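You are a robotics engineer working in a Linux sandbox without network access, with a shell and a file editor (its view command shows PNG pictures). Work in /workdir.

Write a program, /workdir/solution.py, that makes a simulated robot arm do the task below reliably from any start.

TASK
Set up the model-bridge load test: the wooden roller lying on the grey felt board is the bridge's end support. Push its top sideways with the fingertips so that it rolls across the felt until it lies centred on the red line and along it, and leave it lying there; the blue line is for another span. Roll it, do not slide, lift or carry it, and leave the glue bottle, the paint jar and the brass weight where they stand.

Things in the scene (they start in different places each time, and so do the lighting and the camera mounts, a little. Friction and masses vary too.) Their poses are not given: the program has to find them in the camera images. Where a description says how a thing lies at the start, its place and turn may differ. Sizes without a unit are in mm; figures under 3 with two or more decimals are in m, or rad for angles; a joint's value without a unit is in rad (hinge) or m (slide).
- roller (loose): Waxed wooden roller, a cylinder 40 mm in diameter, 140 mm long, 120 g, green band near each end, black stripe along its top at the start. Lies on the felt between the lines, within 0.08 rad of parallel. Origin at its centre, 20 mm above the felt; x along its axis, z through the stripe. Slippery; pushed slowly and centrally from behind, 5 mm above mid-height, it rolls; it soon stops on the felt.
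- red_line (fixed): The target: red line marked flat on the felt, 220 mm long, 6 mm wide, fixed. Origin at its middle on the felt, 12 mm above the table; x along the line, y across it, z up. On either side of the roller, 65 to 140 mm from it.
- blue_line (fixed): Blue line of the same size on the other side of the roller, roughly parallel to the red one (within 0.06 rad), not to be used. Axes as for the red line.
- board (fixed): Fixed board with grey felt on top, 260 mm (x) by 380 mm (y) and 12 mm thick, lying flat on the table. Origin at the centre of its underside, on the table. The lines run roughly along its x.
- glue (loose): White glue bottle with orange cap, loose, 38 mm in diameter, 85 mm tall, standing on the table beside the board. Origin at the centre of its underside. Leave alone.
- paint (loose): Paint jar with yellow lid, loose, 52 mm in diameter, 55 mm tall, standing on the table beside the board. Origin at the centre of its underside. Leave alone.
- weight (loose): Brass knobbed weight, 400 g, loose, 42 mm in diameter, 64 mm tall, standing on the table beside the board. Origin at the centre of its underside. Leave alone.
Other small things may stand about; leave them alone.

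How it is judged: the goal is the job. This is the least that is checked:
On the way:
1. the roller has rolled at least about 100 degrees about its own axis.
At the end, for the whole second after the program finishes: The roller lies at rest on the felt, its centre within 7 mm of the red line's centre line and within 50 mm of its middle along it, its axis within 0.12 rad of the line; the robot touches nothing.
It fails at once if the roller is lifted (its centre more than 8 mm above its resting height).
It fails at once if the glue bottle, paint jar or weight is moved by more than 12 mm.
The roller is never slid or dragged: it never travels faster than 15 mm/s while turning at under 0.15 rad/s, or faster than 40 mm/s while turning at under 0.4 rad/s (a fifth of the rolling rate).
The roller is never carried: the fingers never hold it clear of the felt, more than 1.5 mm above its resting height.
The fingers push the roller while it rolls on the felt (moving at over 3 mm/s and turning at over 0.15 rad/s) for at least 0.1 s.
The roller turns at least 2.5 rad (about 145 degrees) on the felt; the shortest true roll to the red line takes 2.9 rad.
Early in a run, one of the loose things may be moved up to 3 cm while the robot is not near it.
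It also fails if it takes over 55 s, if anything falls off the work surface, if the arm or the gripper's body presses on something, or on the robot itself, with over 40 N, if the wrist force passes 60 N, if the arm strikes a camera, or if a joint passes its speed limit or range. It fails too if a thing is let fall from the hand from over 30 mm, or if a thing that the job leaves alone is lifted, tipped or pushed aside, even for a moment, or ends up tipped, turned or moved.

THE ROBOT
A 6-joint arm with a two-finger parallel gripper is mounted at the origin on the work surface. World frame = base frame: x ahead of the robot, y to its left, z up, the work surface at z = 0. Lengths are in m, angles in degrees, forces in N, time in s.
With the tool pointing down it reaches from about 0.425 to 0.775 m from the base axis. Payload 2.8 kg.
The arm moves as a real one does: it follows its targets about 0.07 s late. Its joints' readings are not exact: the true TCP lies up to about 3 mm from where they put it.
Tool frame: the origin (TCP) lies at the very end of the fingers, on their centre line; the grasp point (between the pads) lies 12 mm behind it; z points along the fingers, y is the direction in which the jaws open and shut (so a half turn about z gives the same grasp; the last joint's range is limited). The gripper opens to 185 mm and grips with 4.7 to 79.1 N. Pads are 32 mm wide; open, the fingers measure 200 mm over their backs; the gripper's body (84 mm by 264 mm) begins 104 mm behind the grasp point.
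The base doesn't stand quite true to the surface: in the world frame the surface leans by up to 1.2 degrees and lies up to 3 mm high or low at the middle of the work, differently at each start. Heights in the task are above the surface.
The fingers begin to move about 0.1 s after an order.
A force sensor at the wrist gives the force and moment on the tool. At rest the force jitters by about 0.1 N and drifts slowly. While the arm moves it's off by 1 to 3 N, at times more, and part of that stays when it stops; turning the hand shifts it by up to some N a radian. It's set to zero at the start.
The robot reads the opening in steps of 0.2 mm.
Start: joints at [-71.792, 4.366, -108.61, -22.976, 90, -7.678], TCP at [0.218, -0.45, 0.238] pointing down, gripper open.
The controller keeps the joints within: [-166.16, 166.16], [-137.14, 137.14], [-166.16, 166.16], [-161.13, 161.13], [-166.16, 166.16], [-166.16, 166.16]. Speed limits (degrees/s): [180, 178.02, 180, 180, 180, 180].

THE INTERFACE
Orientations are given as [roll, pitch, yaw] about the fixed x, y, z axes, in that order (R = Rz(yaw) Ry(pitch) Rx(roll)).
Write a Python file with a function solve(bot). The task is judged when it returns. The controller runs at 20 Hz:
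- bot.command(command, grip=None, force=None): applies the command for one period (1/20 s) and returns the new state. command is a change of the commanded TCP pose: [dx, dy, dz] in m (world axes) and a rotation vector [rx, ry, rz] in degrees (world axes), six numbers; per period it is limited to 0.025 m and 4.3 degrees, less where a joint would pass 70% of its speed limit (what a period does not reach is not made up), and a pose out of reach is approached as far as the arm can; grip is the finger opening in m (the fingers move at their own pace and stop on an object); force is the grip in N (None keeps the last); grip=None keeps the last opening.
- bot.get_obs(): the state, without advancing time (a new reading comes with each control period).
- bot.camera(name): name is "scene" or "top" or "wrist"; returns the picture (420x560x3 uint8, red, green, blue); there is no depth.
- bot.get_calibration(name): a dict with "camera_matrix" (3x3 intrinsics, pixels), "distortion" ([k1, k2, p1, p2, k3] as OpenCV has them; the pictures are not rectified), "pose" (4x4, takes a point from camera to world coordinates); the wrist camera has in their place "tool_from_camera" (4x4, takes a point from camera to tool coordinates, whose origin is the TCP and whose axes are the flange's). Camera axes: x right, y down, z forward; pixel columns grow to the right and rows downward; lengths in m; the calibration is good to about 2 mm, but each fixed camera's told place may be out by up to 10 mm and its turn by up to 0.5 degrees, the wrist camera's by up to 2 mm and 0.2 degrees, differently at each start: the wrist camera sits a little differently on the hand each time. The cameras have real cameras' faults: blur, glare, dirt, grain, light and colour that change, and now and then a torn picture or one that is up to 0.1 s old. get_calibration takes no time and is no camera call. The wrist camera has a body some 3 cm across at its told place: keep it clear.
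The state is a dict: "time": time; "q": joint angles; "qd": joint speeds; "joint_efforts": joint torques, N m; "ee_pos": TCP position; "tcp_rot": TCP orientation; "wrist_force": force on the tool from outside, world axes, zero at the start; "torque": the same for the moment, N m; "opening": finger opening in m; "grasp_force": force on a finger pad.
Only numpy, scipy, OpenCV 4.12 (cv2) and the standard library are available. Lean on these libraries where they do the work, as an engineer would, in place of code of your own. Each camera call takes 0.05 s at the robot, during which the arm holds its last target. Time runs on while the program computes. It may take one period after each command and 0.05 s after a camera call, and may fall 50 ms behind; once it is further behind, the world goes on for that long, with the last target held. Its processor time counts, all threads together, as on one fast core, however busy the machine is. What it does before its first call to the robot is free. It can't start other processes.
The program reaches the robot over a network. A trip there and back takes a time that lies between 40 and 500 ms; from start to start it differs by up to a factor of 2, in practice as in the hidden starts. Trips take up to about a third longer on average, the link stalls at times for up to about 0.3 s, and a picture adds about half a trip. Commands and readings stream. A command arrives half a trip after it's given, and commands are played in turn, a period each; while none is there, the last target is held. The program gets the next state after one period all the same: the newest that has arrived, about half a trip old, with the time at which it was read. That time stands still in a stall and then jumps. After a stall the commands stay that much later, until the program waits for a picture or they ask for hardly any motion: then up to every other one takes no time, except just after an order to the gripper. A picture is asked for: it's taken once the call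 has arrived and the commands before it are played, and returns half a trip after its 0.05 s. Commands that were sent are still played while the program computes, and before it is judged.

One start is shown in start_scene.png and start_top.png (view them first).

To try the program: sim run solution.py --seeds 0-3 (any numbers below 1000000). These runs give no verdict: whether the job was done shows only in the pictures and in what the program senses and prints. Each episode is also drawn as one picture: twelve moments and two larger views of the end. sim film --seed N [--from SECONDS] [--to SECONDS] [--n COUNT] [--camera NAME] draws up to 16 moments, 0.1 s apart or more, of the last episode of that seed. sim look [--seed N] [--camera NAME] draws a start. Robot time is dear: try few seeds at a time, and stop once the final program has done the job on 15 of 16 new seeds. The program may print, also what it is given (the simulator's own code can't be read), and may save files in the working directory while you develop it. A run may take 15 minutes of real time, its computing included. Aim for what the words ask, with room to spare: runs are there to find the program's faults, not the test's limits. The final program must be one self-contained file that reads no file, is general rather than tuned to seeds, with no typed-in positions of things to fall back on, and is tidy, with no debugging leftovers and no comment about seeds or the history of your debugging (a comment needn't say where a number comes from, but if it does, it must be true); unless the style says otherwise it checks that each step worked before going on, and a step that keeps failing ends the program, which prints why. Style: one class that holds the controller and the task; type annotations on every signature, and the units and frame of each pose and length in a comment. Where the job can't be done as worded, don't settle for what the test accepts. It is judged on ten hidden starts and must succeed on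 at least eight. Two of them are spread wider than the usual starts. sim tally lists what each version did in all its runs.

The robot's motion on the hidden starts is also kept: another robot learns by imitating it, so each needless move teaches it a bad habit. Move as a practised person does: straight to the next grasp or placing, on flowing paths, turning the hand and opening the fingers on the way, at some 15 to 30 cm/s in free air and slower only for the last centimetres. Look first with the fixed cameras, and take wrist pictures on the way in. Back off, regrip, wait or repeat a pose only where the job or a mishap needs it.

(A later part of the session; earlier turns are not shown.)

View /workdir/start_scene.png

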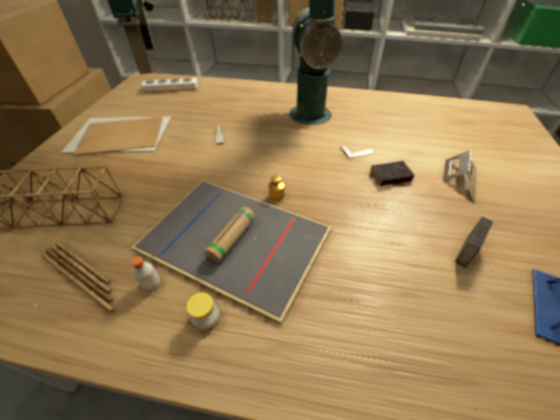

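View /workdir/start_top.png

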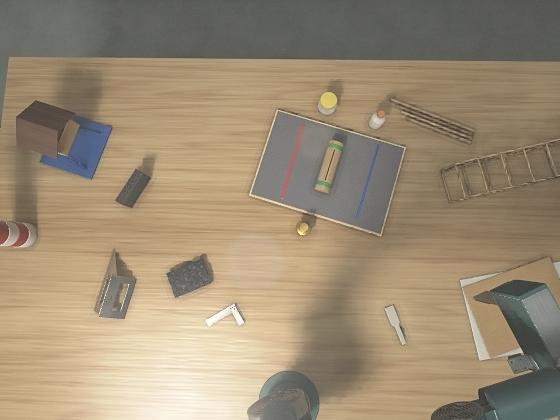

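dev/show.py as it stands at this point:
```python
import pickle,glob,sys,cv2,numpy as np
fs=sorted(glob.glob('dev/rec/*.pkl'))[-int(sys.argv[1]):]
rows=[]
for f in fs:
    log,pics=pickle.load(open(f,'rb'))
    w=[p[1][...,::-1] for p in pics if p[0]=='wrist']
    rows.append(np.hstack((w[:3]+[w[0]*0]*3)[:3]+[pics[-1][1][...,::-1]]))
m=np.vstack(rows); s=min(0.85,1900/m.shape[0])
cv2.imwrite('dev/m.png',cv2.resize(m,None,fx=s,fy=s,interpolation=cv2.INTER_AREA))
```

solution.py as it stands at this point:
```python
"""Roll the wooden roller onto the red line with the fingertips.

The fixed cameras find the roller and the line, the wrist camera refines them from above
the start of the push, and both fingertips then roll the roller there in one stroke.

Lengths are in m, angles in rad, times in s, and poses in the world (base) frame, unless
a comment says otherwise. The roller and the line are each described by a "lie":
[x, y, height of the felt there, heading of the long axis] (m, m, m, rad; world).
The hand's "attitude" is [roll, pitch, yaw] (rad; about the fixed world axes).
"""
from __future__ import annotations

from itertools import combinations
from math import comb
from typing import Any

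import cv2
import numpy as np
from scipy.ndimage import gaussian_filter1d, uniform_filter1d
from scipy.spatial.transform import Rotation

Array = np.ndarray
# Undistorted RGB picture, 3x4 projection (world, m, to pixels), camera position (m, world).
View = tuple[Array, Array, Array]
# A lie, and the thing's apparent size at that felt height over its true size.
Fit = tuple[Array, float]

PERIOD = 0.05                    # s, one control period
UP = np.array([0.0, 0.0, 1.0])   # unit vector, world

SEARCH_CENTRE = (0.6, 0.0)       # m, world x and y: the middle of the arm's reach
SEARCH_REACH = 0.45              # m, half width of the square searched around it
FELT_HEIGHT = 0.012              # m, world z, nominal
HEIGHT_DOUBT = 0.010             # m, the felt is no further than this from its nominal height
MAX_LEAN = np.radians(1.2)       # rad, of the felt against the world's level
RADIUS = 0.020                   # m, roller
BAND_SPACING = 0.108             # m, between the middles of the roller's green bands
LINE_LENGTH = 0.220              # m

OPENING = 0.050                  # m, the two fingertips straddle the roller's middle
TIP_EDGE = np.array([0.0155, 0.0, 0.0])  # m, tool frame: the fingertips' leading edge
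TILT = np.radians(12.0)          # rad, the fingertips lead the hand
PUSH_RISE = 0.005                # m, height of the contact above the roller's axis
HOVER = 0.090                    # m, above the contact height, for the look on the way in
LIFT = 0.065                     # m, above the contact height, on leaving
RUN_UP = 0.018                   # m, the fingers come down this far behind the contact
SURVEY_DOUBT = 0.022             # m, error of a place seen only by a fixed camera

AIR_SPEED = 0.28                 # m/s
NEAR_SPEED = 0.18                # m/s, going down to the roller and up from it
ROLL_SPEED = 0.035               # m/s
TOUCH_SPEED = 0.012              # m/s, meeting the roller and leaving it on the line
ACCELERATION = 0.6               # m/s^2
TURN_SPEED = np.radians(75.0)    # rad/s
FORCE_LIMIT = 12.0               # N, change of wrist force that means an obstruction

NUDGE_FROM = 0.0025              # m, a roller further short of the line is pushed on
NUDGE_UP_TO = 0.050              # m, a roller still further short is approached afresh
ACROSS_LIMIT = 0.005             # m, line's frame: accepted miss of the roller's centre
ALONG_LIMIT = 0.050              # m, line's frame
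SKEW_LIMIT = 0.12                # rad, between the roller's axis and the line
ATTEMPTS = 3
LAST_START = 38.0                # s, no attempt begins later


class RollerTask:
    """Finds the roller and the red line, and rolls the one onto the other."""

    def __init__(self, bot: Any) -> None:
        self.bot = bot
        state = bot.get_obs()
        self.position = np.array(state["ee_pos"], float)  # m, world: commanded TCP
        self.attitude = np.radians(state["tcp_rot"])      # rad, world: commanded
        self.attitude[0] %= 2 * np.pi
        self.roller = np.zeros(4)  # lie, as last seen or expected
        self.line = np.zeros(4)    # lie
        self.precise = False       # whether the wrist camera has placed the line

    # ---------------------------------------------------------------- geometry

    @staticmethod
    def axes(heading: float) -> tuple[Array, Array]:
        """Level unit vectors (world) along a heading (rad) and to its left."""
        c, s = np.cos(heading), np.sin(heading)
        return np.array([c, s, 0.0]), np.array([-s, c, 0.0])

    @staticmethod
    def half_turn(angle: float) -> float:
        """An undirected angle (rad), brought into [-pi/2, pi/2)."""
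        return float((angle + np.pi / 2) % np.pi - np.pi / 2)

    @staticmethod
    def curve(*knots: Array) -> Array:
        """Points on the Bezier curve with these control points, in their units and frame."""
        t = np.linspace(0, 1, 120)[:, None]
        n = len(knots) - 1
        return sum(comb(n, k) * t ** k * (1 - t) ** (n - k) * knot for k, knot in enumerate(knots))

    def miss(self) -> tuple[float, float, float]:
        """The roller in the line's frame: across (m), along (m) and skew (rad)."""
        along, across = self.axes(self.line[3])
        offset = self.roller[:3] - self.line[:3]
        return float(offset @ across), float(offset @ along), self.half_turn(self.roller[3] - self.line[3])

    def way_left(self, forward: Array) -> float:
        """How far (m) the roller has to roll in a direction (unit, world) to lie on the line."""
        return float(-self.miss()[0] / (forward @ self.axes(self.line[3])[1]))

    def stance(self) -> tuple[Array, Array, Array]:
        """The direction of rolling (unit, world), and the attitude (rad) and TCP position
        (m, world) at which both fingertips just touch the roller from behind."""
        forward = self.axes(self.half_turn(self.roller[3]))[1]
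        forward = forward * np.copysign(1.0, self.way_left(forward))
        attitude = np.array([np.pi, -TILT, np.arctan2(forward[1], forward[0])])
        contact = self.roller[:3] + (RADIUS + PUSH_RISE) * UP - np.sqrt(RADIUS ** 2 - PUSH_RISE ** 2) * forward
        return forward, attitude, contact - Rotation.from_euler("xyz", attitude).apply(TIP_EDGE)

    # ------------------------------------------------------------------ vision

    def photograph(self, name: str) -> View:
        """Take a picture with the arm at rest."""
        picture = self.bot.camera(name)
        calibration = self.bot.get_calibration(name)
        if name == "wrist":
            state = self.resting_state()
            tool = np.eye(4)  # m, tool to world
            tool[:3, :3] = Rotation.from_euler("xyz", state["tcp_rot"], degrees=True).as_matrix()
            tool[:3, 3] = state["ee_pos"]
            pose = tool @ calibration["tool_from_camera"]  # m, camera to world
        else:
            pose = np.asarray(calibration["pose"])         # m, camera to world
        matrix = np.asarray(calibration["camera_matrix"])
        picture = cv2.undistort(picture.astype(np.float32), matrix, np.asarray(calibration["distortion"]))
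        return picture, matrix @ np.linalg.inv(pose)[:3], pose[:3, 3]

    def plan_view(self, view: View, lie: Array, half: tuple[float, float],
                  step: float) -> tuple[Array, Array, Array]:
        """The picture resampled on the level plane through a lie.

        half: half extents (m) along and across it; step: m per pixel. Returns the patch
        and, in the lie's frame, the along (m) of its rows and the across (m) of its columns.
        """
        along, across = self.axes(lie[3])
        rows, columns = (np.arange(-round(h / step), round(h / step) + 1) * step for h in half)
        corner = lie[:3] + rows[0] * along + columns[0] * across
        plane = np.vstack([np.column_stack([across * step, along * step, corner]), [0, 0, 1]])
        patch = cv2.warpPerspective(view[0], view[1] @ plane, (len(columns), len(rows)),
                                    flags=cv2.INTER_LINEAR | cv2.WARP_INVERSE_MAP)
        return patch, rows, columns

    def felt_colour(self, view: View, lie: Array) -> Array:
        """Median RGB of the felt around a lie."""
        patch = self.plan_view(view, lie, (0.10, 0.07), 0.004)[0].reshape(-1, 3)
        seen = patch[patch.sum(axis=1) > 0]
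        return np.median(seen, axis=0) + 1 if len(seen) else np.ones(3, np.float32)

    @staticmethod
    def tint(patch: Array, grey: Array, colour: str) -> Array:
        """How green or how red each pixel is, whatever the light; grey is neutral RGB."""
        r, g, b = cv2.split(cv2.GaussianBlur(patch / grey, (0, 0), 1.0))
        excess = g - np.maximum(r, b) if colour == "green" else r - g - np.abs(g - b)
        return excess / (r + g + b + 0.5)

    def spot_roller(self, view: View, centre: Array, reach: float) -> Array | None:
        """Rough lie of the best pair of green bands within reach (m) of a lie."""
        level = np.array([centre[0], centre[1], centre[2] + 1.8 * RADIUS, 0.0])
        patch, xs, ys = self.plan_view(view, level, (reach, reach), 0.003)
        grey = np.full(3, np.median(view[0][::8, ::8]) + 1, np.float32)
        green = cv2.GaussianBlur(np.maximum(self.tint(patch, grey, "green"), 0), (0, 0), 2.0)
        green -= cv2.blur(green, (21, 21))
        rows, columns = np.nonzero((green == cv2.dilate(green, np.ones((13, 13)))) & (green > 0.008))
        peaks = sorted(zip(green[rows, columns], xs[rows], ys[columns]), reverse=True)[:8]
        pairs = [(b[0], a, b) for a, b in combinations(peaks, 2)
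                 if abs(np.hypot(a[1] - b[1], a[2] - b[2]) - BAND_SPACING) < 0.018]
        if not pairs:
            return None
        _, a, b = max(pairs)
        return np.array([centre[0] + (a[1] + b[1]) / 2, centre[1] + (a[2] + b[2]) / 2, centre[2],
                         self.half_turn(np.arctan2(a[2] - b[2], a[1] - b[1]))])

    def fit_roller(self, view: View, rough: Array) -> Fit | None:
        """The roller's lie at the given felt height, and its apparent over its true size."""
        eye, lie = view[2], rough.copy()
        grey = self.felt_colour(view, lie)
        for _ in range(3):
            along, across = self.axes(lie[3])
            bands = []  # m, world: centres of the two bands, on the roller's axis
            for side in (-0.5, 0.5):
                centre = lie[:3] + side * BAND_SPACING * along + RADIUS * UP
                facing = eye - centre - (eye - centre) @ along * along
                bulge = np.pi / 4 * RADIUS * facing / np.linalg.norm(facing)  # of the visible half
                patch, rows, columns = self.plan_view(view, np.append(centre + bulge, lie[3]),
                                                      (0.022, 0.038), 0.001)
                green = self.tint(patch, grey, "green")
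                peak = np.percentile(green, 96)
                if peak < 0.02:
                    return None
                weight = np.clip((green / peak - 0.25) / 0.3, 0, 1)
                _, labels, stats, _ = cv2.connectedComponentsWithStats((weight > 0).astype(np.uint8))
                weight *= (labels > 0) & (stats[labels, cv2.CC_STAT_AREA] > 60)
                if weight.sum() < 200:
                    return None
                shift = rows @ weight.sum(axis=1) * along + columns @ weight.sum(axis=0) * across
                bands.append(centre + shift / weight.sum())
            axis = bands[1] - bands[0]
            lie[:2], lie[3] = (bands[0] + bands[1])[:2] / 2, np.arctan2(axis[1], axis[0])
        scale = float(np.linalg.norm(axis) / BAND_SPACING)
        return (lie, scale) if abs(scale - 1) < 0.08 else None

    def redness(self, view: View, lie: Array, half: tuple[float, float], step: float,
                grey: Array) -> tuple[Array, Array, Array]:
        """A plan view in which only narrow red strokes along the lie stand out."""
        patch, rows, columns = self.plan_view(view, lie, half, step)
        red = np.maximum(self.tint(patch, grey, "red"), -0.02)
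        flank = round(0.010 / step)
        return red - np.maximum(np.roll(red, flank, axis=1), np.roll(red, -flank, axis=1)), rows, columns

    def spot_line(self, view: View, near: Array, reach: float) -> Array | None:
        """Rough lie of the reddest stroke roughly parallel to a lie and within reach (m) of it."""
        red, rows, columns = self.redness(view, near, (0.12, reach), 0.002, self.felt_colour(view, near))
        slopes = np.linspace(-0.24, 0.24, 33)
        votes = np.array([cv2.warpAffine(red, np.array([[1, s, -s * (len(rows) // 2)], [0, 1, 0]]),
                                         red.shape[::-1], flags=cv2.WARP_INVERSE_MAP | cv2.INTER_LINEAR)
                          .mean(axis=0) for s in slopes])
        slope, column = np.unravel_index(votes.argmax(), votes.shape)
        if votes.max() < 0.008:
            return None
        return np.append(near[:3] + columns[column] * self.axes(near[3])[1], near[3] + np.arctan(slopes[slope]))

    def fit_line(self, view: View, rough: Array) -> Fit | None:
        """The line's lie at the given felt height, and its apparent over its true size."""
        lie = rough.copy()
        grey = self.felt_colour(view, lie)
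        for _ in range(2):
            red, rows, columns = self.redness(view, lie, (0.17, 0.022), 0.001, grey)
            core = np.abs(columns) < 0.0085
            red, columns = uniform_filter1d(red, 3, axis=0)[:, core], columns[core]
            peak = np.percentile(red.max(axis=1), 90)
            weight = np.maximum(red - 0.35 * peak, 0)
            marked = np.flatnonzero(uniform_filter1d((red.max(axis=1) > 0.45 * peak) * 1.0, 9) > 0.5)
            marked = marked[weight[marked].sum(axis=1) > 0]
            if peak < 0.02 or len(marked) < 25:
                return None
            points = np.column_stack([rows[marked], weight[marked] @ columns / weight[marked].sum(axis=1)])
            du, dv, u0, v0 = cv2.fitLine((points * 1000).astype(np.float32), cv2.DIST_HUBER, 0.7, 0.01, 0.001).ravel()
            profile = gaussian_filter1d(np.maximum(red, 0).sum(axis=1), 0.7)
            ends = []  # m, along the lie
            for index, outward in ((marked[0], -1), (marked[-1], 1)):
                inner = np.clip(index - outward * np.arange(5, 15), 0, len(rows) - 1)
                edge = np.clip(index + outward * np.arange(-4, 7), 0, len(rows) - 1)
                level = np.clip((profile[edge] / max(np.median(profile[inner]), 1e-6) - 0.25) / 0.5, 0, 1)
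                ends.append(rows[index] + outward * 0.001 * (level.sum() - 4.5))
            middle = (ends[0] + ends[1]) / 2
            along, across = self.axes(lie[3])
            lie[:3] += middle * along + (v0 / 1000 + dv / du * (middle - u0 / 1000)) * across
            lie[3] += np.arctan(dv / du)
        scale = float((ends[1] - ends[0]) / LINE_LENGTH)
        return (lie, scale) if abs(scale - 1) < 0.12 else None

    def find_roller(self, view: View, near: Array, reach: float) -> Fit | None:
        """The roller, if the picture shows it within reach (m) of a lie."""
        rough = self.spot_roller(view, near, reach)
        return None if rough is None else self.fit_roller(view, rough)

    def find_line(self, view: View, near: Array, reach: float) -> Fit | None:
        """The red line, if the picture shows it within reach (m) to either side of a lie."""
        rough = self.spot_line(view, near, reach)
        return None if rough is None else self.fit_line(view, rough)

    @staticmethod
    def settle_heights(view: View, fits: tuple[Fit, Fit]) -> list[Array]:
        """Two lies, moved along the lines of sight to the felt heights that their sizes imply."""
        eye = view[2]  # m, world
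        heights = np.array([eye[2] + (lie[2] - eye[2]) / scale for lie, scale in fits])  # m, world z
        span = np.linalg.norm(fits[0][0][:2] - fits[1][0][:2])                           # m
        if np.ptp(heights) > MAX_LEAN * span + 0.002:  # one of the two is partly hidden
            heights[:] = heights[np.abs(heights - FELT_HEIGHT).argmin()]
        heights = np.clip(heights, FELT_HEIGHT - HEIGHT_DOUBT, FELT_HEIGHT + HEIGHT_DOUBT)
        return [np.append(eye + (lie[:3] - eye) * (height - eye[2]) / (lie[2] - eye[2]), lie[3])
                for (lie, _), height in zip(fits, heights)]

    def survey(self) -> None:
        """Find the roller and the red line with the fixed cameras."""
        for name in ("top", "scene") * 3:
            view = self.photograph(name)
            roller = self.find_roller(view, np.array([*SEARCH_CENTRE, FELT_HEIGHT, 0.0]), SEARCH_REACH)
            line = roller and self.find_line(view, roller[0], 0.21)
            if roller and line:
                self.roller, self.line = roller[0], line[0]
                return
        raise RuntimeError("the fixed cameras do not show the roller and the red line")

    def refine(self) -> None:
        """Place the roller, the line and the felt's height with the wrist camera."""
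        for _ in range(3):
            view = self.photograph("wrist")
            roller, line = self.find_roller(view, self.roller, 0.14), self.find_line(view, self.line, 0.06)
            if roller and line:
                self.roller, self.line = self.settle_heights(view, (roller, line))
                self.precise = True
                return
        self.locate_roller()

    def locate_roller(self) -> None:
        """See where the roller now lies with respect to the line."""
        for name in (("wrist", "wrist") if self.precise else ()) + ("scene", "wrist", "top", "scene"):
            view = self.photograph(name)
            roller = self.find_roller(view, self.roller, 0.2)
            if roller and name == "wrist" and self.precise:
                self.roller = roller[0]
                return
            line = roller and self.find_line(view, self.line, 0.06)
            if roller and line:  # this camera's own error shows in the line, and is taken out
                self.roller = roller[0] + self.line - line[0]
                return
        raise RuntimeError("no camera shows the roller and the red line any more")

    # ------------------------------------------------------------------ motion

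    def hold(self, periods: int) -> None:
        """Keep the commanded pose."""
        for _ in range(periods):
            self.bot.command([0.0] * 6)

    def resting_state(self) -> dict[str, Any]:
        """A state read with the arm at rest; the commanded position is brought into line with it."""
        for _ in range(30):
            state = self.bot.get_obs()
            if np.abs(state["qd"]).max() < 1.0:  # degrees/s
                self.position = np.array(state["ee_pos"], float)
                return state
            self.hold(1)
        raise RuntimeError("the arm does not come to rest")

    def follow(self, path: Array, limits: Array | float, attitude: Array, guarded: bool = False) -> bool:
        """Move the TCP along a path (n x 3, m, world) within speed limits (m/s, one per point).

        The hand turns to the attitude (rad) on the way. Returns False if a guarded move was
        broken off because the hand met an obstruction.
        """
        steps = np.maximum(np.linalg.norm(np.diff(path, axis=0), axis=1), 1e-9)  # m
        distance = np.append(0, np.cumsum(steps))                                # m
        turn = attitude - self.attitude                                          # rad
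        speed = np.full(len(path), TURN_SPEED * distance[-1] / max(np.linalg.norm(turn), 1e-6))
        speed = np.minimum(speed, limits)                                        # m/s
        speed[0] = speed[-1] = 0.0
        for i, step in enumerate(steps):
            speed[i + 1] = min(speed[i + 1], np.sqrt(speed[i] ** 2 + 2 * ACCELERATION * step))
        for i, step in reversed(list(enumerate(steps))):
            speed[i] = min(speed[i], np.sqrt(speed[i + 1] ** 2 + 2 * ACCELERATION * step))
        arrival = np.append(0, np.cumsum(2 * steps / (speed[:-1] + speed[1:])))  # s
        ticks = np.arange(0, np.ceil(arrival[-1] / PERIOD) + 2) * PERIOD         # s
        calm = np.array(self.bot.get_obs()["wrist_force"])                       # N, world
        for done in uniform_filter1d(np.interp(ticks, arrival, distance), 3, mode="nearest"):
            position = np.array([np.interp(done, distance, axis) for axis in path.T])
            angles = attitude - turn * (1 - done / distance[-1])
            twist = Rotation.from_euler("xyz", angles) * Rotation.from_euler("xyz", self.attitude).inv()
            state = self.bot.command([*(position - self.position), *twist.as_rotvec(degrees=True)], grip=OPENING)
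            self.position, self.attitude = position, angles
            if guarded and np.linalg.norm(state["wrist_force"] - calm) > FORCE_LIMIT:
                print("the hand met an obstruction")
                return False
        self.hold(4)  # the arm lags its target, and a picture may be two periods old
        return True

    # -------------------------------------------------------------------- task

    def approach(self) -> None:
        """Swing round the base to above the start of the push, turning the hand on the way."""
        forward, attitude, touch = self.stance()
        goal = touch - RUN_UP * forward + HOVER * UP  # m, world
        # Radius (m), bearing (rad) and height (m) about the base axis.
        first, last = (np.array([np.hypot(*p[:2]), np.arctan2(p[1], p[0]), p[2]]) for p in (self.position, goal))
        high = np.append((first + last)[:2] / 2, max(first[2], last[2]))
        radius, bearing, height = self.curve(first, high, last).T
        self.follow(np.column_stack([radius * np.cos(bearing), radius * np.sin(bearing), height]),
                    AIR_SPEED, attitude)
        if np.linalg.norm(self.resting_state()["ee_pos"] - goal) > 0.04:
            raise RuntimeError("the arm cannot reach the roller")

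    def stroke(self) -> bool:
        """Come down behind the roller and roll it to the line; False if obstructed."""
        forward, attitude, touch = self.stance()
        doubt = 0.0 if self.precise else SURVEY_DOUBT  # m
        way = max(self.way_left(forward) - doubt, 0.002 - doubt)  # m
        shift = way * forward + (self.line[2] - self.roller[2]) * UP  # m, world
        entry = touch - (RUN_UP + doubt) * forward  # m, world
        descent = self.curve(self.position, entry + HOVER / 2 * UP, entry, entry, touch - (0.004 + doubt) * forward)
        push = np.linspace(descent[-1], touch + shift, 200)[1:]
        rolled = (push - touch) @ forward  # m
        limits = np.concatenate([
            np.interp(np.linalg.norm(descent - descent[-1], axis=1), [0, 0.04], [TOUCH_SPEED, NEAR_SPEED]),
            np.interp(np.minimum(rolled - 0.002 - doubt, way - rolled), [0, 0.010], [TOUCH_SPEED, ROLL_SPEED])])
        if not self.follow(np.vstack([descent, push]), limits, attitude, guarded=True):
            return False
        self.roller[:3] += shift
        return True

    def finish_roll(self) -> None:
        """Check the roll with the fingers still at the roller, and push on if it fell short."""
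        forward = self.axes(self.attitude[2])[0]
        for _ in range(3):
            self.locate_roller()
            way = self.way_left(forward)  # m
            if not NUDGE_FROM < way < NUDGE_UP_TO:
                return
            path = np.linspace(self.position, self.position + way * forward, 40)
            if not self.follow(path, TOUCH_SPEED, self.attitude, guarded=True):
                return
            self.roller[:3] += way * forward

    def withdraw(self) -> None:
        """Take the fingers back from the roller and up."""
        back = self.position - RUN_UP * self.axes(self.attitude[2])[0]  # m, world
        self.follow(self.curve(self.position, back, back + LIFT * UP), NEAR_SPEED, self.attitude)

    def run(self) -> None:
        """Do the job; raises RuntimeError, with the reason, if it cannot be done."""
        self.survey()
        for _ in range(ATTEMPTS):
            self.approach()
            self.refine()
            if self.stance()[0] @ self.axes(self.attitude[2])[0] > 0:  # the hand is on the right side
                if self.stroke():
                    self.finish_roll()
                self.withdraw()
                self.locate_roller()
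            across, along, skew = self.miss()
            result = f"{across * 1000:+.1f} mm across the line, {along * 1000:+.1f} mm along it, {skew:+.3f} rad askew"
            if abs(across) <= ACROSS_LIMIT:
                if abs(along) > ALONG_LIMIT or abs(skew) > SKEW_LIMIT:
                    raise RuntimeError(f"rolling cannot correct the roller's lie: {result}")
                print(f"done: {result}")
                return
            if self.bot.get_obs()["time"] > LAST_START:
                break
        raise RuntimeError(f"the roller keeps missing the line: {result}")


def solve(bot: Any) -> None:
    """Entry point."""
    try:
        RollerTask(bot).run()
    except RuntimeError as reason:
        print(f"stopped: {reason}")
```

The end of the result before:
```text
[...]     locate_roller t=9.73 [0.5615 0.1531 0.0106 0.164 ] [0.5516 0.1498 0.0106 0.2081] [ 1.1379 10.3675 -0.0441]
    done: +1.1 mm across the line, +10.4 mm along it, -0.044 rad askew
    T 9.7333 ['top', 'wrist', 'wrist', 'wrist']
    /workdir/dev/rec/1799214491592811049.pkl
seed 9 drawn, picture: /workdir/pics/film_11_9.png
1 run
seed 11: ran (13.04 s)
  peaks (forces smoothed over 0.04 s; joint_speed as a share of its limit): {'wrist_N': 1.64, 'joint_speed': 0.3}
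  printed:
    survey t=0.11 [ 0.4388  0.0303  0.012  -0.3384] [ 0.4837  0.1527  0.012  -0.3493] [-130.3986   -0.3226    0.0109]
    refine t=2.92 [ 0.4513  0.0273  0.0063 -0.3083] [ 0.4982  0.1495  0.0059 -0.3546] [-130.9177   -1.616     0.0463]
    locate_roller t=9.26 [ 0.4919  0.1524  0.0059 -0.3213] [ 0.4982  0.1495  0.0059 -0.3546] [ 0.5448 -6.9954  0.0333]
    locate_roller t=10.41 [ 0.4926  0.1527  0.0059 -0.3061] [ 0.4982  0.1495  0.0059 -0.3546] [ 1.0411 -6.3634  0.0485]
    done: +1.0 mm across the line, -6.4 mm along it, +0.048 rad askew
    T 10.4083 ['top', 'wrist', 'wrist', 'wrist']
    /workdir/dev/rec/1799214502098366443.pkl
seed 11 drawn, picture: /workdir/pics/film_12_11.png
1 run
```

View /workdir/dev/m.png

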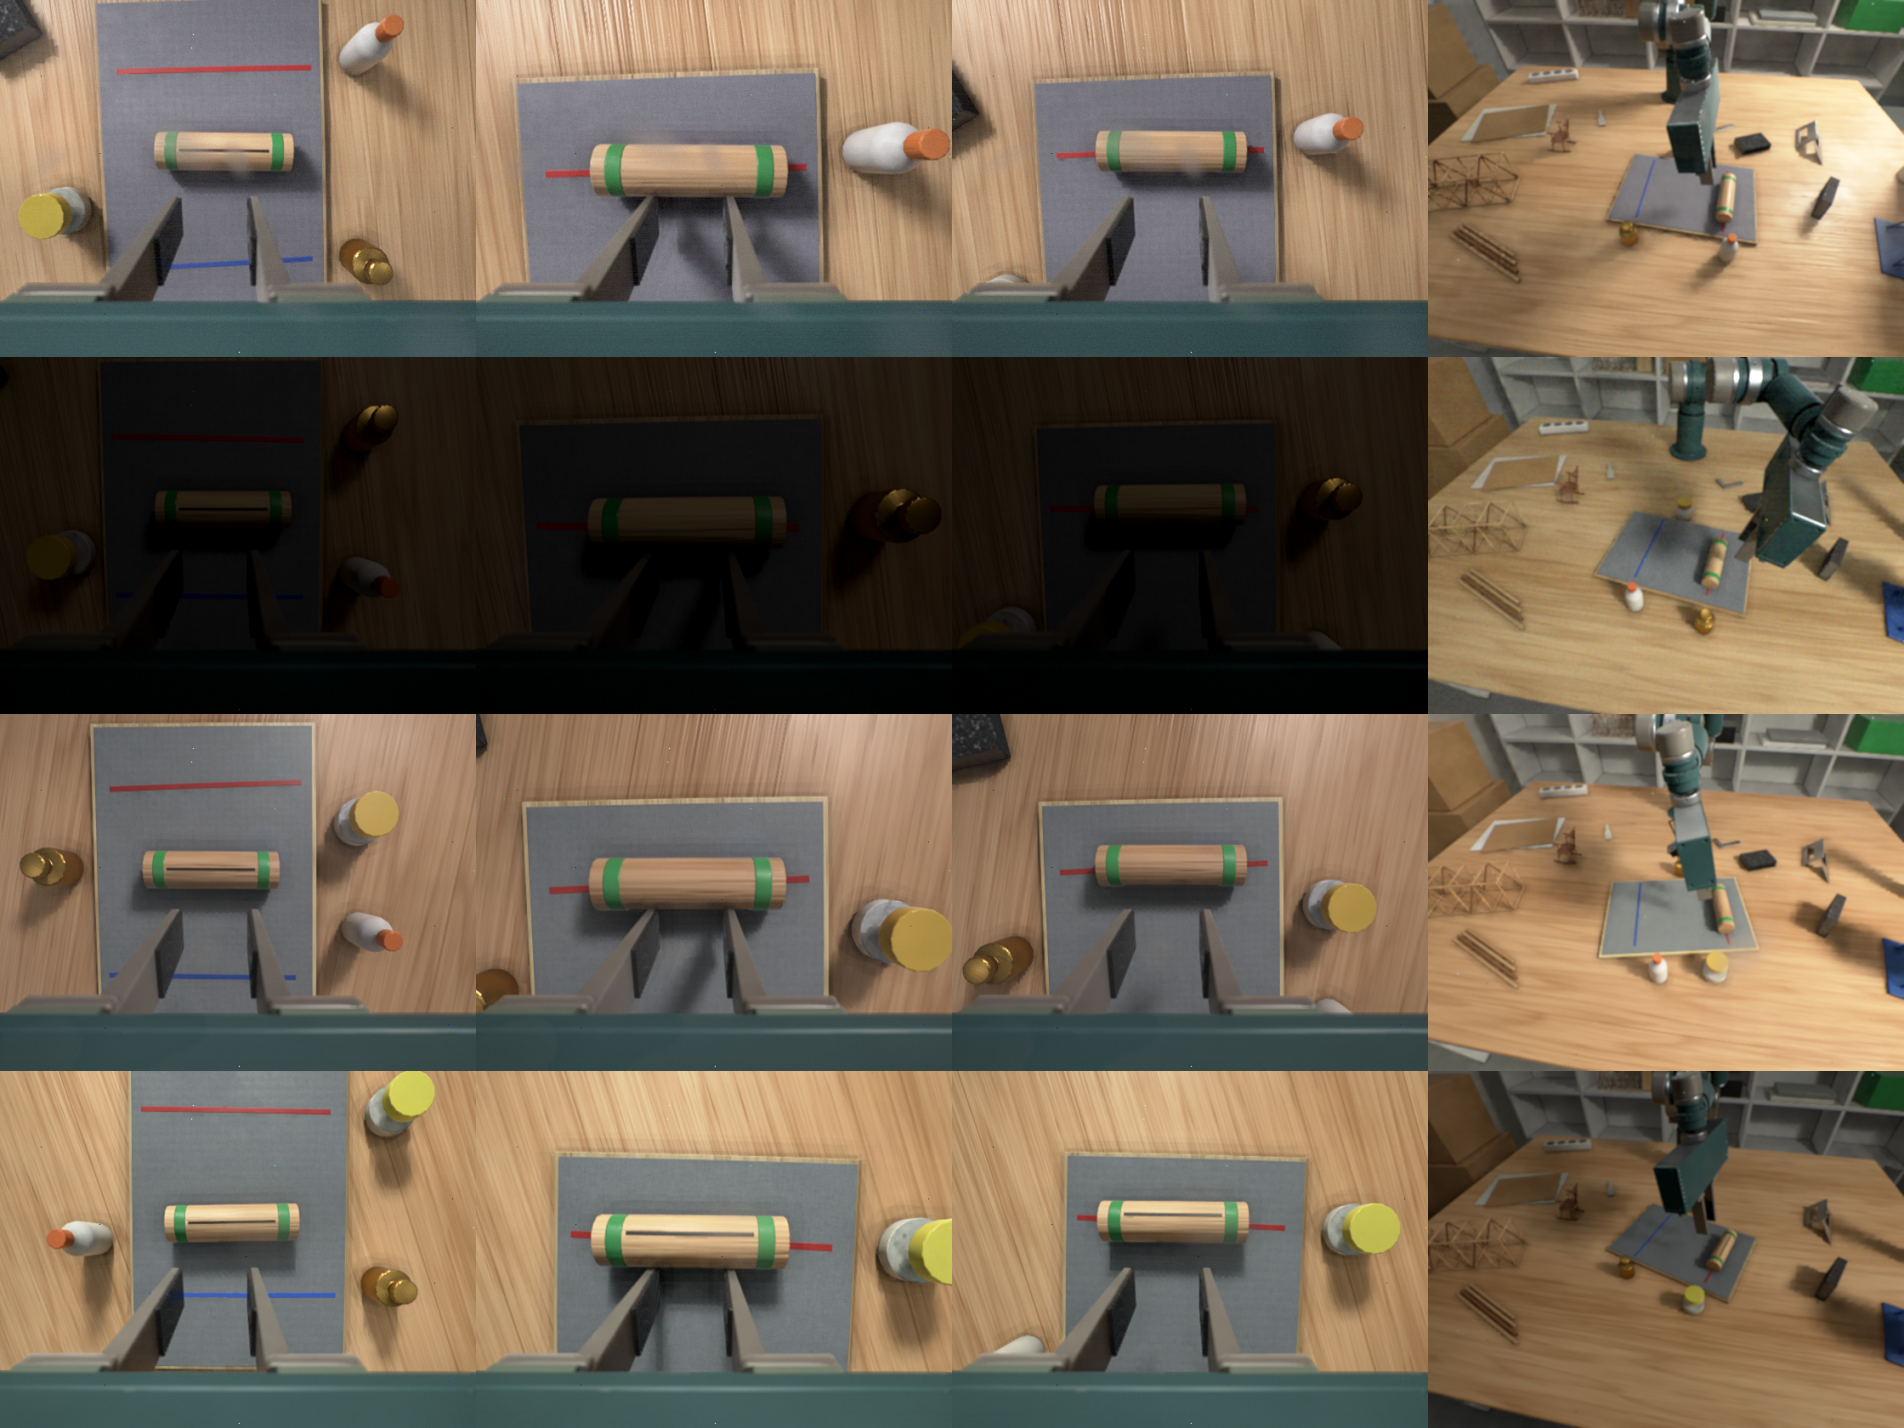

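```bash
cd /workdir; python3 - <<'E'
import pickle,glob,numpy as np,cv2
np.set_printoptions(linewidth=250)
log,pics=pickle.load(open('dev/rec/1799214480433573424.pkl','rb'))
w=[p[1] for p in pics if p[0]=='wrist'][:6]
g=[cv2.resize((np.clip(i[60:280,60:460]/40.,0,1)**.6*255).astype(np.uint8)[...,::-1],None,fx=1.6,fy=1.6,interpolation=cv2.INTER_NEAREST) for i in w]
cv2.imwrite('dev/m.png',np.vstack([np.hstack(g[:3]),np.hstack(g[3:])]))
print(w[1][158:238:2,152:164].mean(1).round().astype(int).T)
print(w[1][158:238:2,200:300].mean(1).round(1).T)
print(w[4][158:238:2,152:164].mean(1).round().astype(int).T)
E
```

View /workdir/dev/m.png

```text
[[ 9  9  8  9 13  9  4  2  0  0  0  0  0  0  0  2  2  1  1  2  1  1  0  0  0  0  0  0  0  0  0  0  0  0  0  0  0  0  0  0]
 [ 9  9  8  8 18 22 20 21 21 21 20 20 20 20 20 22 21 20 20 19 18 18 16 15 13 12 10  9  6  4  1  0  0  0  0  0  0  0  0  0]
 [10  9  9  9 11  7  4  3  3  4  2  3  2  4  4  6  5  4  5  4  4  4  2  1  0  0  0  0  0  0  0  0  0  0  0  0  0  0  0  0]]
[[10.1  9.   8.6 17.8 39.1 42.6 42.4 41.4 42.6 42.2 41.7 41.8 41.5 41.4 38.6 38.6 38.2 36.  34.9 33.6 34.6 33.  25.6 23.1 24.7 26.8 21.6 13.2 12.7  9.8  5.3  0.4  0.7  0.1  0.   0.   0.3  0.6  0.6  0.6]
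 [ 9.5  8.5  8.1 14.6 30.3 32.6 31.8 31.2 32.5 32.4 31.9 32.2 31.8 32.  28.6 28.8 28.9 26.1 24.9 23.7 24.7 23.7 17.6 15.2 16.4 18.3 14.5  7.1  6.5  3.8  0.3  0.   0.   0.   0.   0.   0.1  0.3  0.4  0.4]
 [10.4  9.2  9.  12.2 19.9 19.9 18.8 18.4 19.8 19.8 19.6 20.2 20.  20.2 17.3 17.4 17.5 15.8 14.9 13.8 14.7 14.1  8.9  6.7  7.6  9.2  6.5  0.2  0.2  0.   0.   0.   0.   0.   0.   0.   0.   0.2  0.2  0.3]]
[[15 15 14 13  8  3  1  0  0  0  0  0  0  0  1  1  2  2  3  4  7  9 11 17 33 50 42 26 19 15 11 10 13 17 24 17 16 16 17 17]
 [15 14 13 13  9  5  4  6  6  7  9 11 13 15 17 18 20 21 22 24 27 30 31 35 45 59 53 42 38 36 34 33 33 33 33 18 16 15 17 16]
 [16 15 14 14  8  1  0  0  0  0  0  0  0  1  3  4  5  6  6  8 10 12 14 19 33 48 41 26 21 17 14 12 13 15 19 16 16 16 18 18]]
```

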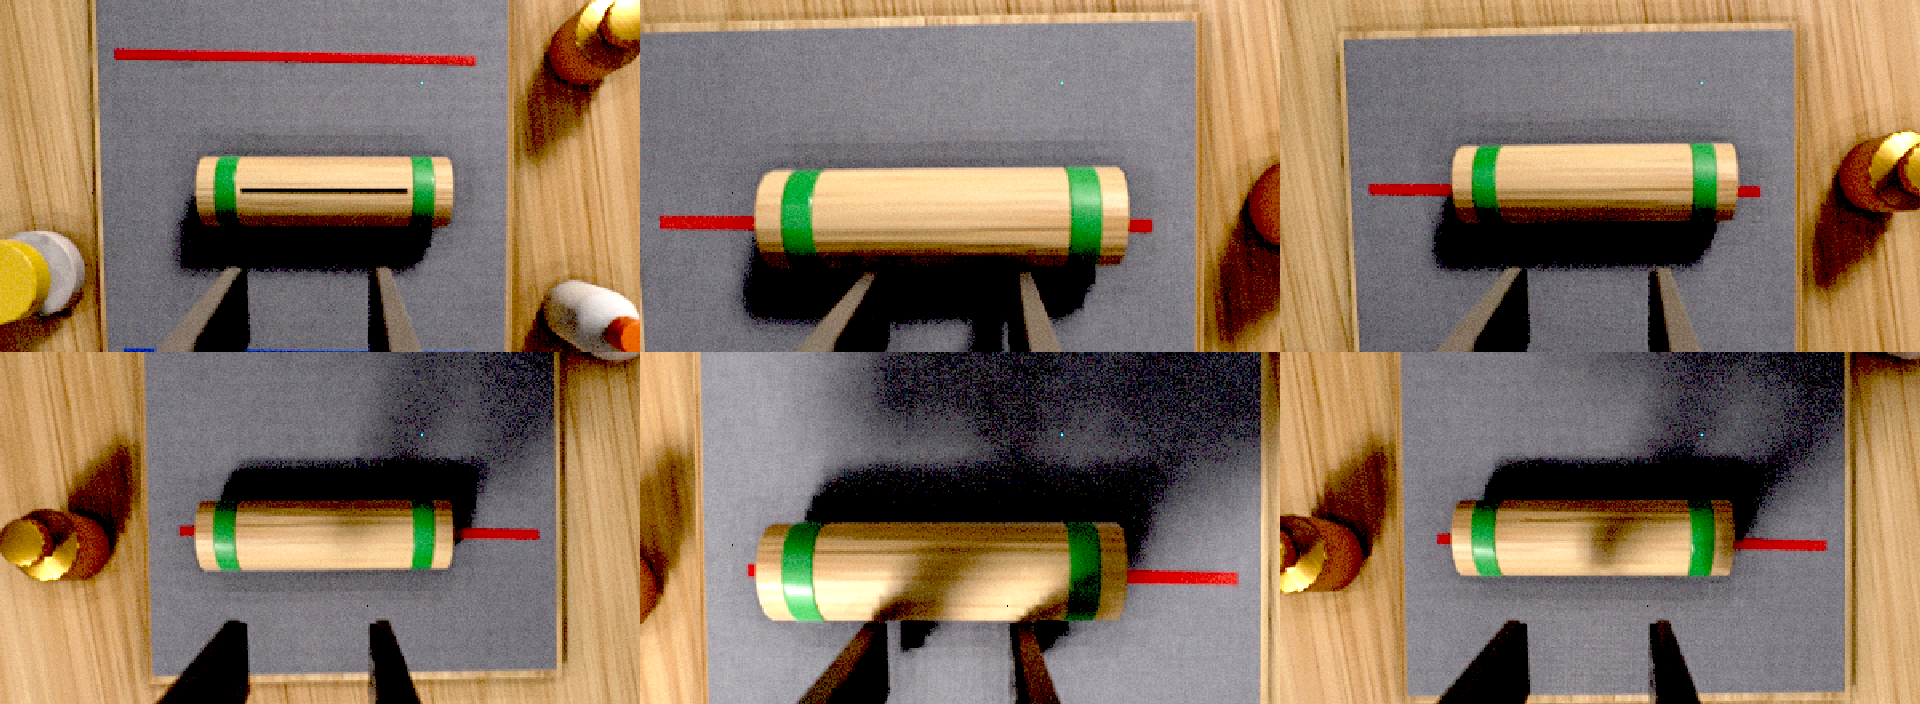

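```bash
cd /workdir; cp solution.py dev/old.py; python3 - <<'E'
s=open('solution.py').read()
def rep(a,b):
    global s
    assert s.count(a)==1,a
    s=s.replace(a,b)
rep('''    def plan_view(self, view: View, lie: Array, half: tuple[float, float],
                  step: float) -> tuple[Array, Array, Array]:
        """The picture resampled on the level plane through a lie.

        half: half extents (m) along and across it; step: m per pixel. Returns the patch
        and, in the lie's frame, the along (m) of its rows and the across (m) of its columns.
        """
        along, across = self.axes(lie[3])
''','''    def plan_view(self, view: View, lie: Array, half: tuple[float, float], step: float,
                  normal: Array = UP) -> tuple[Array, Array, Array]:
        """The picture resampled on a plane through a lie, level unless a normal (world) is given.

        half: half extents (m) along and across it; step: m per pixel. Returns the patch
        and, in the lie's frame, the along (m) of its rows and the across (m) of its columns.
        """
        along = self.axes(lie[3])[0]
        across = np.cross(normal, along)
''')
rep('''    def spot_roller(''','''    @staticmethod
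    def best_stroke(score: Array, slopes: Array) -> tuple[float, int, float]:
        """Slope, middle column and mean score of the best straight stroke down a patch."""
        votes = np.array([cv2.warpAffine(score, np.array([[1, s, -s * (len(score) // 2)], [0, 1, 0]]),
                                         score.shape[::-1], flags=cv2.WARP_INVERSE_MAP | cv2.INTER_LINEAR)
                          .mean(axis=0) for s in slopes])
        slope, column = np.unravel_index(votes.argmax(), votes.shape)
        return float(slopes[slope]), int(column), float(votes.max())

    def facing(self, view: View, lie: Array) -> Array:
        """Unit vector (world) from the roller's axis, and square to it, towards the camera."""
        along = self.axes(lie[3])[0]
        sight = view[2] - lie[:3] - RADIUS * UP
        sight -= (sight @ along) * along
        return sight / np.linalg.norm(sight)

    def spot_roller(''')
rep('''        eye, lie = view[2], rough.copy()
''','''        lie = rough.copy()
''')
rep('''            bands = []  # m''','''            bulge = np.pi / 4 * RADIUS * self.facing(view, lie)  # m, world: mean of the visible half
            bands = []  # m''')
rep('''                facing = eye - centre - (eye - centre) @ along * along
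                bulge = np.pi / 4 * RADIUS * facing / np.linalg.norm(facing)  # of the visible half
''','')
rep('''        return (lie, scale) if abs(scale - 1) < 0.08 else None
''','''        return (self.fit_outline(view, lie, scale, grey), scale) if abs(scale - 1) < 0.08 else None

    def fit_outline(self, view: View, lie: Array, scale: float, grey: Array) -> Array:
        """The roller's lie, corrected by its two long edges; shade and gloss skew the bands' centres."""
        step = 0.0004  # m per pixel
        facing = self.facing(view, lie)
        patch, _, columns = self.plan_view(view, lie + np.append(RADIUS * UP, 0), (0.062, 0.034), step, facing)
        _, g, b = cv2.split(patch / grey)
        wood = cv2.GaussianBlur(np.sqrt(np.maximum(2 * g - b, 0) + 0.3), (0, 0), 2.0)
        rise = np.gradient(wood, axis=1)
        radius = round(RADIUS * scale / step)  # pixels
        edges = rise[:, :-2 * radius] - rise[:, 2 * radius:]
        slope, column, _ = self.best_stroke(edges, np.linspace(-0.06, 0.06, 41))
        shift = columns[column + radius] / facing[2] * self.axes(lie[3])[1]  # m, world
        return lie + np.append(shift, np.arctan(slope / facing[2]))
''')
i=s.index("        red, rows, columns = self.redness(view, near"); j=s.index("    def fit_line")
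s=s[:i]+'''        red, _, columns = self.redness(view, near, (0.12, reach), 0.002, self.felt_colour(view, near))
        slope, column, vote = self.best_stroke(red, np.linspace(-0.24, 0.24, 33))
        if vote < 0.008:
            return None
        return near + np.append(columns[column] * self.axes(near[3])[1], np.arctan(slope))

'''+s[j:]
open('solution.py','w').write(s)
E
cat > dev/replay.py <<'E'
import sys; sys.path[:0]=['/workdir','/workdir/dev']
import numpy as np, cv2, pickle, time, glob, solution, old
np.set_printoptions(precision=3, suppress=True, linewidth=220)
class B:
    def camera(s,n): return s.p[1]
    def get_calibration(s,n): return s.p[2]
    def get_obs(s): return dict(s.p[3],qd=np.zeros(6))
for f in sorted(glob.glob('dev/rec/*.pkl'))[-int(sys.argv[1]):]:
  log,pics=pickle.load(open(f,'rb'))
  for S in (old,solution):
    b=B(); b.p=pics[0]; t=S.RollerTask(b); t.survey(); out=['top %.1f/%.3f'%(t.miss()[0]*1e3,t.miss()[2])]
    b.p=pics[1]; t0=time.time(); t.refine(); dt=time.time()-t0; out+=['hov %.1f/%.3f'%(t.miss()[0]*1e3,t.miss()[2])]
    for b.p in pics[2:]:
        v=t.photograph(b.p[0]); r=t.find_roller(v,t.roller,.2)
        if r and b.p[0]=='scene':
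            l=t.find_line(v,t.line,.06); r=l and (r[0]+t.line-l[0],)
        if r: t.roller=r[0]; out+=['%s %.1f/%.3f'%(b.p[0][0],t.miss()[0]*1e3,t.miss()[2])]
        else: out+=[b.p[0]+' none']
    print(S.__name__[:3],'%.3f'%dt,' | '.join(out))
E
python3 dev/replay.py 20
```

```text
old 0.011 top 96.9/0.026 | hov 96.5/0.025 | w 10.9/0.029 | w 0.5/0.024 | w 0.3/0.024 | scene none
sol 0.016 top 96.9/0.026 | hov 96.5/0.025 | w 10.9/0.023 | w 0.1/0.024 | w -0.1/0.024 | scene none
old 0.011 top 110.7/-0.032 | hov 111.0/-0.034 | w 10.9/-0.036 | w -0.1/-0.032 | w -0.5/-0.032 | s 0.1/-0.036
sol 0.015 top 110.7/-0.032 | hov 111.0/-0.034 | w 9.7/-0.036 | w -0.1/-0.032 | w -0.5/-0.032 | s 0.1/-0.036
old 0.009 top 95.2/0.074 | hov 93.9/0.079 | w 10.8/0.080 | w 0.3/0.077 | w 0.0/0.077 | scene none
sol 0.015 top 94.8/0.074 | hov 93.9/0.074 | w 10.4/0.080 | w -0.1/0.077 | w -0.4/0.077 | scene none
old 0.012 top 95.2/0.074 | hov 93.8/0.079 | w 10.5/0.095 | w 0.6/0.079 | w 0.3/0.076 | scene none
sol 0.018 top 94.8/0.074 | hov 93.8/0.079 | w 10.5/0.077 | w 0.2/0.079 | w -0.1/0.076 | scene none
old 0.010 top 104.1/0.040 | hov 103.0/0.042 | w 24.6/0.033 | w 0.2/0.041 | w -0.1/0.041 | scene none
sol 0.015 top 103.7/0.031 | hov 103.4/0.032 | w 24.2/0.033 | w 1.0/0.035 | w 0.7/0.032 | scene none
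old 0.011 top 99.2/-0.049 | hov 99.3/-0.054 | w 24.6/-0.056 | w 0.3/-0.054 | w 0.1/-0.055 | scene none
sol 0.019 top 98.8/-0.061 | hov 99.3/-0.054 | w 24.2/-0.056 | w -0.5/-0.054 | w -0.7/-0.055 | scene none
old 0.010 top -93.9/-0.031 | hov -93.5/-0.023 | w 1.1/-0.028 | w 0.3/-0.021 | w 0.5/-0.020 | s 0.5/-0.039
sol 0.015 top -94.3/-0.031 | hov -93.9/-0.032 | w 0.3/-0.028 | w -0.1/-0.030 | w 0.1/-0.032 | s 0.4/-0.039
old 0.012 top -81.4/0.018 | hov -78.6/0.008 | w 5.7/0.015 | w 6.3/0.013 | w 2.5/0.018 | w -7.7/0.058 | w -1.4/0.013 | w -2.0/0.010 | s 0.2/0.010
sol 0.016 top -81.8/0.018 | hov -82.2/0.017 | w 3.3/0.015 | w 3.0/0.013 | w 0.9/0.018 | w -3.5/0.021 | w -3.4/0.022 | w -3.6/0.019 | s -0.6/0.010
old 0.011 top -97.3/-0.040 | hov -97.1/-0.042 | w 1.2/-0.043 | w 1.1/-0.044 | w 1.3/-0.043 | s -9.1/0.054
sol 0.017 top -97.3/-0.040 | hov -97.9/-0.042 | w 0.8/-0.043 | w 0.7/-0.044 | w 1.3/-0.043 | s -10.0/0.060
old 0.012 top -130.4/0.011 | hov -130.9/0.046 | w 0.5/0.033 | w 1.0/0.048 | w 1.1/0.053 | scene none
sol 0.017 top -130.7/0.039 | hov -131.7/0.037 | w 0.1/0.033 | w 0.2/0.037 | w -0.1/0.037 | scene none
```

```bash
cd /workdir; python3 - <<'E'
s=open('solution.py').read()
def rep(a,b):
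    global s
    assert s.count(a)==1,a
    s=s.replace(a,b)
i=s.index("    def refine("); j=s.index("    # ------------------------------------------------------------------ motion")
s=s[:i]+'''    def refine(self) -> bool:
        """Place the roller, the line and the felt's height with the wrist camera; False if unseen."""
        for _ in range(2):
            view = self.photograph("wrist")
            roller, line = self.find_roller(view, self.roller, 0.14), self.find_line(view, self.line, 0.06)
            if roller and line:
                self.roller, self.line = self.settle_heights(view, (roller, line))
                return True
        return False

    def locate_roller(self) -> bool:
        """See with the wrist camera where the roller has come to lie; False if unseen."""
        for _ in range(2):
            view = self.photograph("wrist")
            roller = self.find_roller(view, self.roller, 0.2)
            if roller:
                line = self.find_line(view, self.line, 0.02)
                if line and abs(line[1] - 1) < 0.02:  # both ends show, so one picture gives the miss
                    self.line = line[0]
                self.roller = roller[0]
                return True
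        return False

'''+s[j:]
rep("        self.precise = False       # whether the wrist camera has placed the line\n","")
rep("SURVEY_DOUBT = 0.022             # m, error of a place seen only by a fixed camera\n","")
rep('''        doubt = 0.0 if self.precise else SURVEY_DOUBT  # m
        way = max(self.way_left(forward) - doubt, 0.002 - doubt)  # m
''','''        way = self.way_left(forward)  # m
''')
rep("(RUN_UP + doubt)","RUN_UP"); rep("(0.004 + doubt)","0.004"); rep("0.002 - doubt","0.002")
rep('''            self.locate_roller()
            way = self.way_left(forward)  # m
''','''            if not self.locate_roller():
                return
            way = self.way_left(forward)  # m
''')
rep('''    def stroke(self)''','''    def look(self, see: Callable[[], bool]) -> None:
        """Look from above; should that fail, look again from further back and higher."""
        if see():
            return
        step = 0.05 * UP - 0.03 * self.axes(self.attitude[2])[0]  # m, world
        self.follow(np.linspace(self.position, self.position + step, 40), NEAR_SPEED, self.attitude)
        if not see():
            raise RuntimeError("the wrist camera does not show the roller and the red line")

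    def stroke(self)''')
rep("from typing import Any","from typing import Any, Callable")
i=s.index("            self.refine()\n"); j=s.index("            across, along, skew = self.miss()")
s=s[:i]+'''            self.look(self.refine)
            hand_is_behind = self.stance()[0] @ self.axes(self.attitude[2])[0] > 0
            if hand_is_behind and abs(self.miss()[0]) > NUDGE_FROM:
                if self.stroke():
                    self.finish_roll()
                self.withdraw()
                self.look(self.locate_roller)
'''+s[j:]
rep("ACROSS_LIMIT = 0.005 ","ACROSS_LIMIT = 0.005 ")
open('solution.py','w').write(s)
E
cat > dev/stress.py <<'E'
import sys; sys.path[:0]=['/workdir']
import numpy as np, cv2, pickle, glob, solution as S
rng=np.random.default_rng(0)
def blob(im,col,a,r):
    y,x=np.mgrid[:420,:560]; cx,cy=rng.uniform(130,430),rng.uniform(50,260)
    w=a*np.exp(-((x-cx)**2+(y-cy)**2)/2/r**2)[...,None]; return im*(1-w)+w*col
def tear(im):
    im=im.copy(); k=rng.integers(60,300); im[k:]=np.roll(im[k:],rng.integers(-12,13),1); return im
D=dict(none=lambda i:i, dark=lambda i:i*np.clip(12/np.median(i),0,1)-3+rng.normal(0,.7,i.shape), bright=lambda i:i*(215/np.median(i[130:240,200:360].min(2))) if np.median(i)>40 else i,
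 noise=lambda i:i+rng.normal(0,.13*np.median(i),i.shape), blur=lambda i:cv2.GaussianBlur(i,(0,0),2), warm=lambda i:i*[1.2,1,.75], cold=lambda i:i*[.8,1,1.25],
 glare=lambda i:blob(i,255,.75,60), dirt=lambda i:blob(i,np.median(i)*.6,.9,14), tear=tear)
class B:
    def camera(s,n):
        if n=='scene': s.n+=1; return np.clip(s.d(s.scene[1].astype(float)),0,255).round().astype(np.uint8)*0
        s.n+=1; return np.clip(s.d(s.p[1].astype(float)),0,255).round().astype(np.uint8)
    def get_calibration(s,n): return s.p[2]
    def get_obs(s): return dict(s.p[3],qd=np.zeros(6))
recs=[pickle.load(open(f,'rb'))[1] for f in sorted(glob.glob('dev/rec/*.pkl'))]
ref={}
for name,d in D.items():
    E=[];fail=[];n=0
    for k,pics in enumerate(recs):
        b=B(); b.d=d; b.n=0; b.p=pics[0]; b.scene=pics[-1]; t=S.RollerTask(b); o=[]
        try: t.survey()
        except RuntimeError: fail.append((k,'top')); continue
        o+=[t.miss()[0]]; b.p=pics[1]
        if not t.refine(): fail.append((k,'hov')); continue
        o+=[t.roller[1],t.line[1],t.roller[2],t.line[2],t.roller[3]]
        t.roller[2]=t.line[2]
        for b.p in pics[2:4]:
            if not t.locate_roller(): fail.append((k,'loc'))
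            o+=[t.miss()[0]]
        o=np.array(o)*1e3; ref.setdefault(k,o); E.append(o-ref[k]); n+=b.n-4
        if name=='none': print(k,o.round(1))
    print(name,np.abs(E).max(0).round(1),'retakes',n,fail)
E
python3 dev/stress.py
```

```text
0 [ 9.690e+01  2.900e+01 -6.660e+01  1.470e+01  1.390e+01 -3.068e+02
  1.130e+01  2.000e-01]
1 [ 1.107e+02  1.333e+02  2.480e+01  1.060e+01  1.070e+01  2.726e+02
  9.700e+00 -2.000e-01]
2 [  94.8   46.3  -41.3   10.5    9.7 -248.9   10.6   -0.3]
3 [  94.8   46.2  -41.2   10.3    9.7 -243.4   10.8    0. ]
4 [ 103.7  -11.5 -113.8   11.9   10.  -149.4   24.6    1. ]
5 [  98.8  -13.7 -107.9    9.8   10.4 -283.4   25.    -0.3]
6 [ -94.3   76.4  171.1   16.6   16.1 -141.    -0.4   -0.4]
7 [ -81.8   46.6  131.3   11.5   11.3 -170.4    3.1    2.9]
8 [-97.3  55.4 149.8  11.1  10.6 166.2   0.6   0.9]
9 [-130.7   26.5  149.5    6.3    5.8 -317.4   -0.5   -0.4]
none [0. 0. 0. 0. 0. 0. 0. 0.] retakes 0 []
dark [0.6 0.2 0.2 0.3 0.6 7.3 0.4 0.4] retakes 2 []
bright [ 1.2  0.8  2.5  1.8  2.2 22.  85.8  0.8] retakes 3 [(0, 'loc'), (4, 'loc'), (5, 'loc')]
noise [0.1 0.3 0.4 0.4 1.2 0.  0.1 0.2] retakes 2 [(0, 'top'), (1, 'top'), (2, 'top'), (3, 'top'), (4, 'top'), (6, 'top'), (7, 'top'), (8, 'top'), (9, 'top')]
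blur [1.3 0.5 0.1 0.3 0.5 5.6 0.4 0.4] retakes 0 []
warm [0.1 0.3 0.  0.1 0.1 0.9 0.  0.4] retakes 0 [(0, 'top'), (1, 'top'), (2, 'top'), (3, 'top'), (5, 'top'), (6, 'hov'), (9, 'top')]
cold [0.4 0.  0.  0.  0.1 0.7 0.4 0. ] retakes 0 [(8, 'top'), (9, 'top')]
glare [0.3 0.3 0.2 0.6 0.5 5.4 0.4 0.4] retakes 3 [(1, 'hov'), (4, 'hov'), (7, 'hov'), (8, 'hov')]
dirt [0.  0.4 0.1 0.  0.5 0.6 0.4 0.4] retakes 0 []
tear [6.3 3.  1.  0.2 0.1 3.2 0.3 1. ] retakes 4 []
```

```bash
cd /workdir; python3 - <<'E'
s=open('solution.py').read()
def rep(a,b):
    global s
    assert s.count(a)==1,a
    s=s.replace(a,b)
i=s.index("    def spot_roller("); j=s.index("    def fit_roller")
s=s[:i]+'''    def spot_rollers(self, view: View, centre: Array, reach: float) -> list[Array]:
        """Rough lies of the likeliest pairs of green bands within reach (m) of a lie, best first."""
        level = np.array([centre[0], centre[1], centre[2] + 1.8 * RADIUS, 0.0])  # lie, at the bands' tops
        patch, xs, ys = self.plan_view(view, level, (reach, reach), 0.003)
        ground = cv2.medianBlur(np.clip(patch, 0, 255).astype(np.uint8), 51) + np.float32(1)
        green = cv2.GaussianBlur(np.maximum(self.tint(patch, ground, "green"), 0), (0, 0), 2.0)
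        green -= cv2.blur(green, (21, 21))
        rows, columns = np.nonzero((green == cv2.dilate(green, np.ones((13, 13)))) & (green > 0.004))
        peaks = sorted(zip(green[rows, columns], xs[rows], ys[columns]), reverse=True)[:16]
        pairs = [(b[0], a[1:], b[1:]) for a, b in combinations(peaks, 2)
                 if abs(np.hypot(a[1] - b[1], a[2] - b[2]) - BAND_SPACING) < 0.018]
        return [np.array([*(centre[:2] + np.add(a, b) / 2), centre[2],
                          self.half_turn(np.arctan2(a[1] - b[1], a[0] - b[0]))])
                for _, a, b in sorted(pairs, reverse=True)[:3]]

'''+s[j:]
rep('''        rough = self.spot_roller(view, near, reach)
        return None if rough is None else self.fit_roller(view, rough)
''','''        fits = (self.fit_roller(view, rough) for rough in self.spot_rollers(view, near, reach))
        return next(filter(None, fits), None)
''')
rep('''            weight = np.maximum(red - 0.35 * peak, 0)
            marked = np.flatnonzero(uniform_filter1d((red.max(axis=1) > 0.45 * peak) * 1.0, 9) > 0.5)
            marked = marked[weight[marked].sum(axis=1) > 0]
''','''            weight = np.maximum(red - 0.35 * np.abs(red.max(axis=1, keepdims=True)), 0)
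            marked = np.flatnonzero(uniform_filter1d((red.max(axis=1) > 0.45 * peak) * 1.0, 9) > 0.5)
            marked = marked[weight[marked].sum(axis=1) > 0]
''')
open('solution.py','w').write(s)
E
cat > dev/dbg.py <<'E'
exec(open('dev/stress.py').read().split("ref={}")[0])
np.set_printoptions(precision=3,suppress=True)
for k,pics in enumerate(recs):
    b=B(); b.d=D['noise']; b.n=0; b.p=pics[0]; t=S.RollerTask(b); v=t.photograph('top')
    r=t.find_roller(v,np.array([.6,0,.012,0]),.45); l=r and t.spot_line(v,r[0],.21)
    print(r,l,l is not None and t.fit_line(v,l))
    if k==0: cv2.imwrite('dev/m.png',v[0][...,::-1])
E
python3 dev/dbg.py
```

```text
(array([ 0.475,  0.031,  0.012, -0.309]), 1.0063523114595827) [ 0.445 -0.062  0.012 -0.324] (array([ 0.455, -0.065,  0.012, -0.335]), 0.9994355547559363)
(array([0.594, 0.147, 0.012, 0.263]), 1.0046913748225177) [0.623 0.041 0.012 0.308] None
(array([ 0.607,  0.049,  0.012, -0.231]), 1.0051670087362845) [ 0.586 -0.042  0.012 -0.321] None
(array([ 0.608,  0.048,  0.012, -0.239]), 1.0129733359428452) [ 0.586 -0.043  0.012 -0.314] (array([ 0.573, -0.039,  0.012, -0.309]), 0.9783708057027648)
(array([ 0.445, -0.013,  0.012, -0.135]), 0.9973200215894383) [ 0.431 -0.116  0.012 -0.18 ] None
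(array([ 0.677, -0.012,  0.012, -0.288]), 1.001209060302587) [ 0.649 -0.106  0.012 -0.228] None
(array([ 0.556,  0.077,  0.012, -0.126]), 0.9940432007397018) [ 0.567  0.171  0.012 -0.096] None
(array([ 0.588,  0.047,  0.012, -0.162]), 0.9998430597610448) [ 0.601  0.128  0.012 -0.192] None
(array([0.587, 0.061, 0.012, 0.175]), 1.0034831811827292) [0.57  0.158 0.012 0.22 ] None
(array([ 0.433,  0.009,  0.012, -0.296]), 0.9987610716175788) [ 0.477  0.154  0.012 -0.356] (array([ 0.491,  0.15 ,  0.012, -0.358]), 1.001172896524341)
[ WARN:0@0.343] global loadsave.cpp:1063 imwrite_ Unsupported depth image for selected encoder is fallbacked to CV_8U.
```

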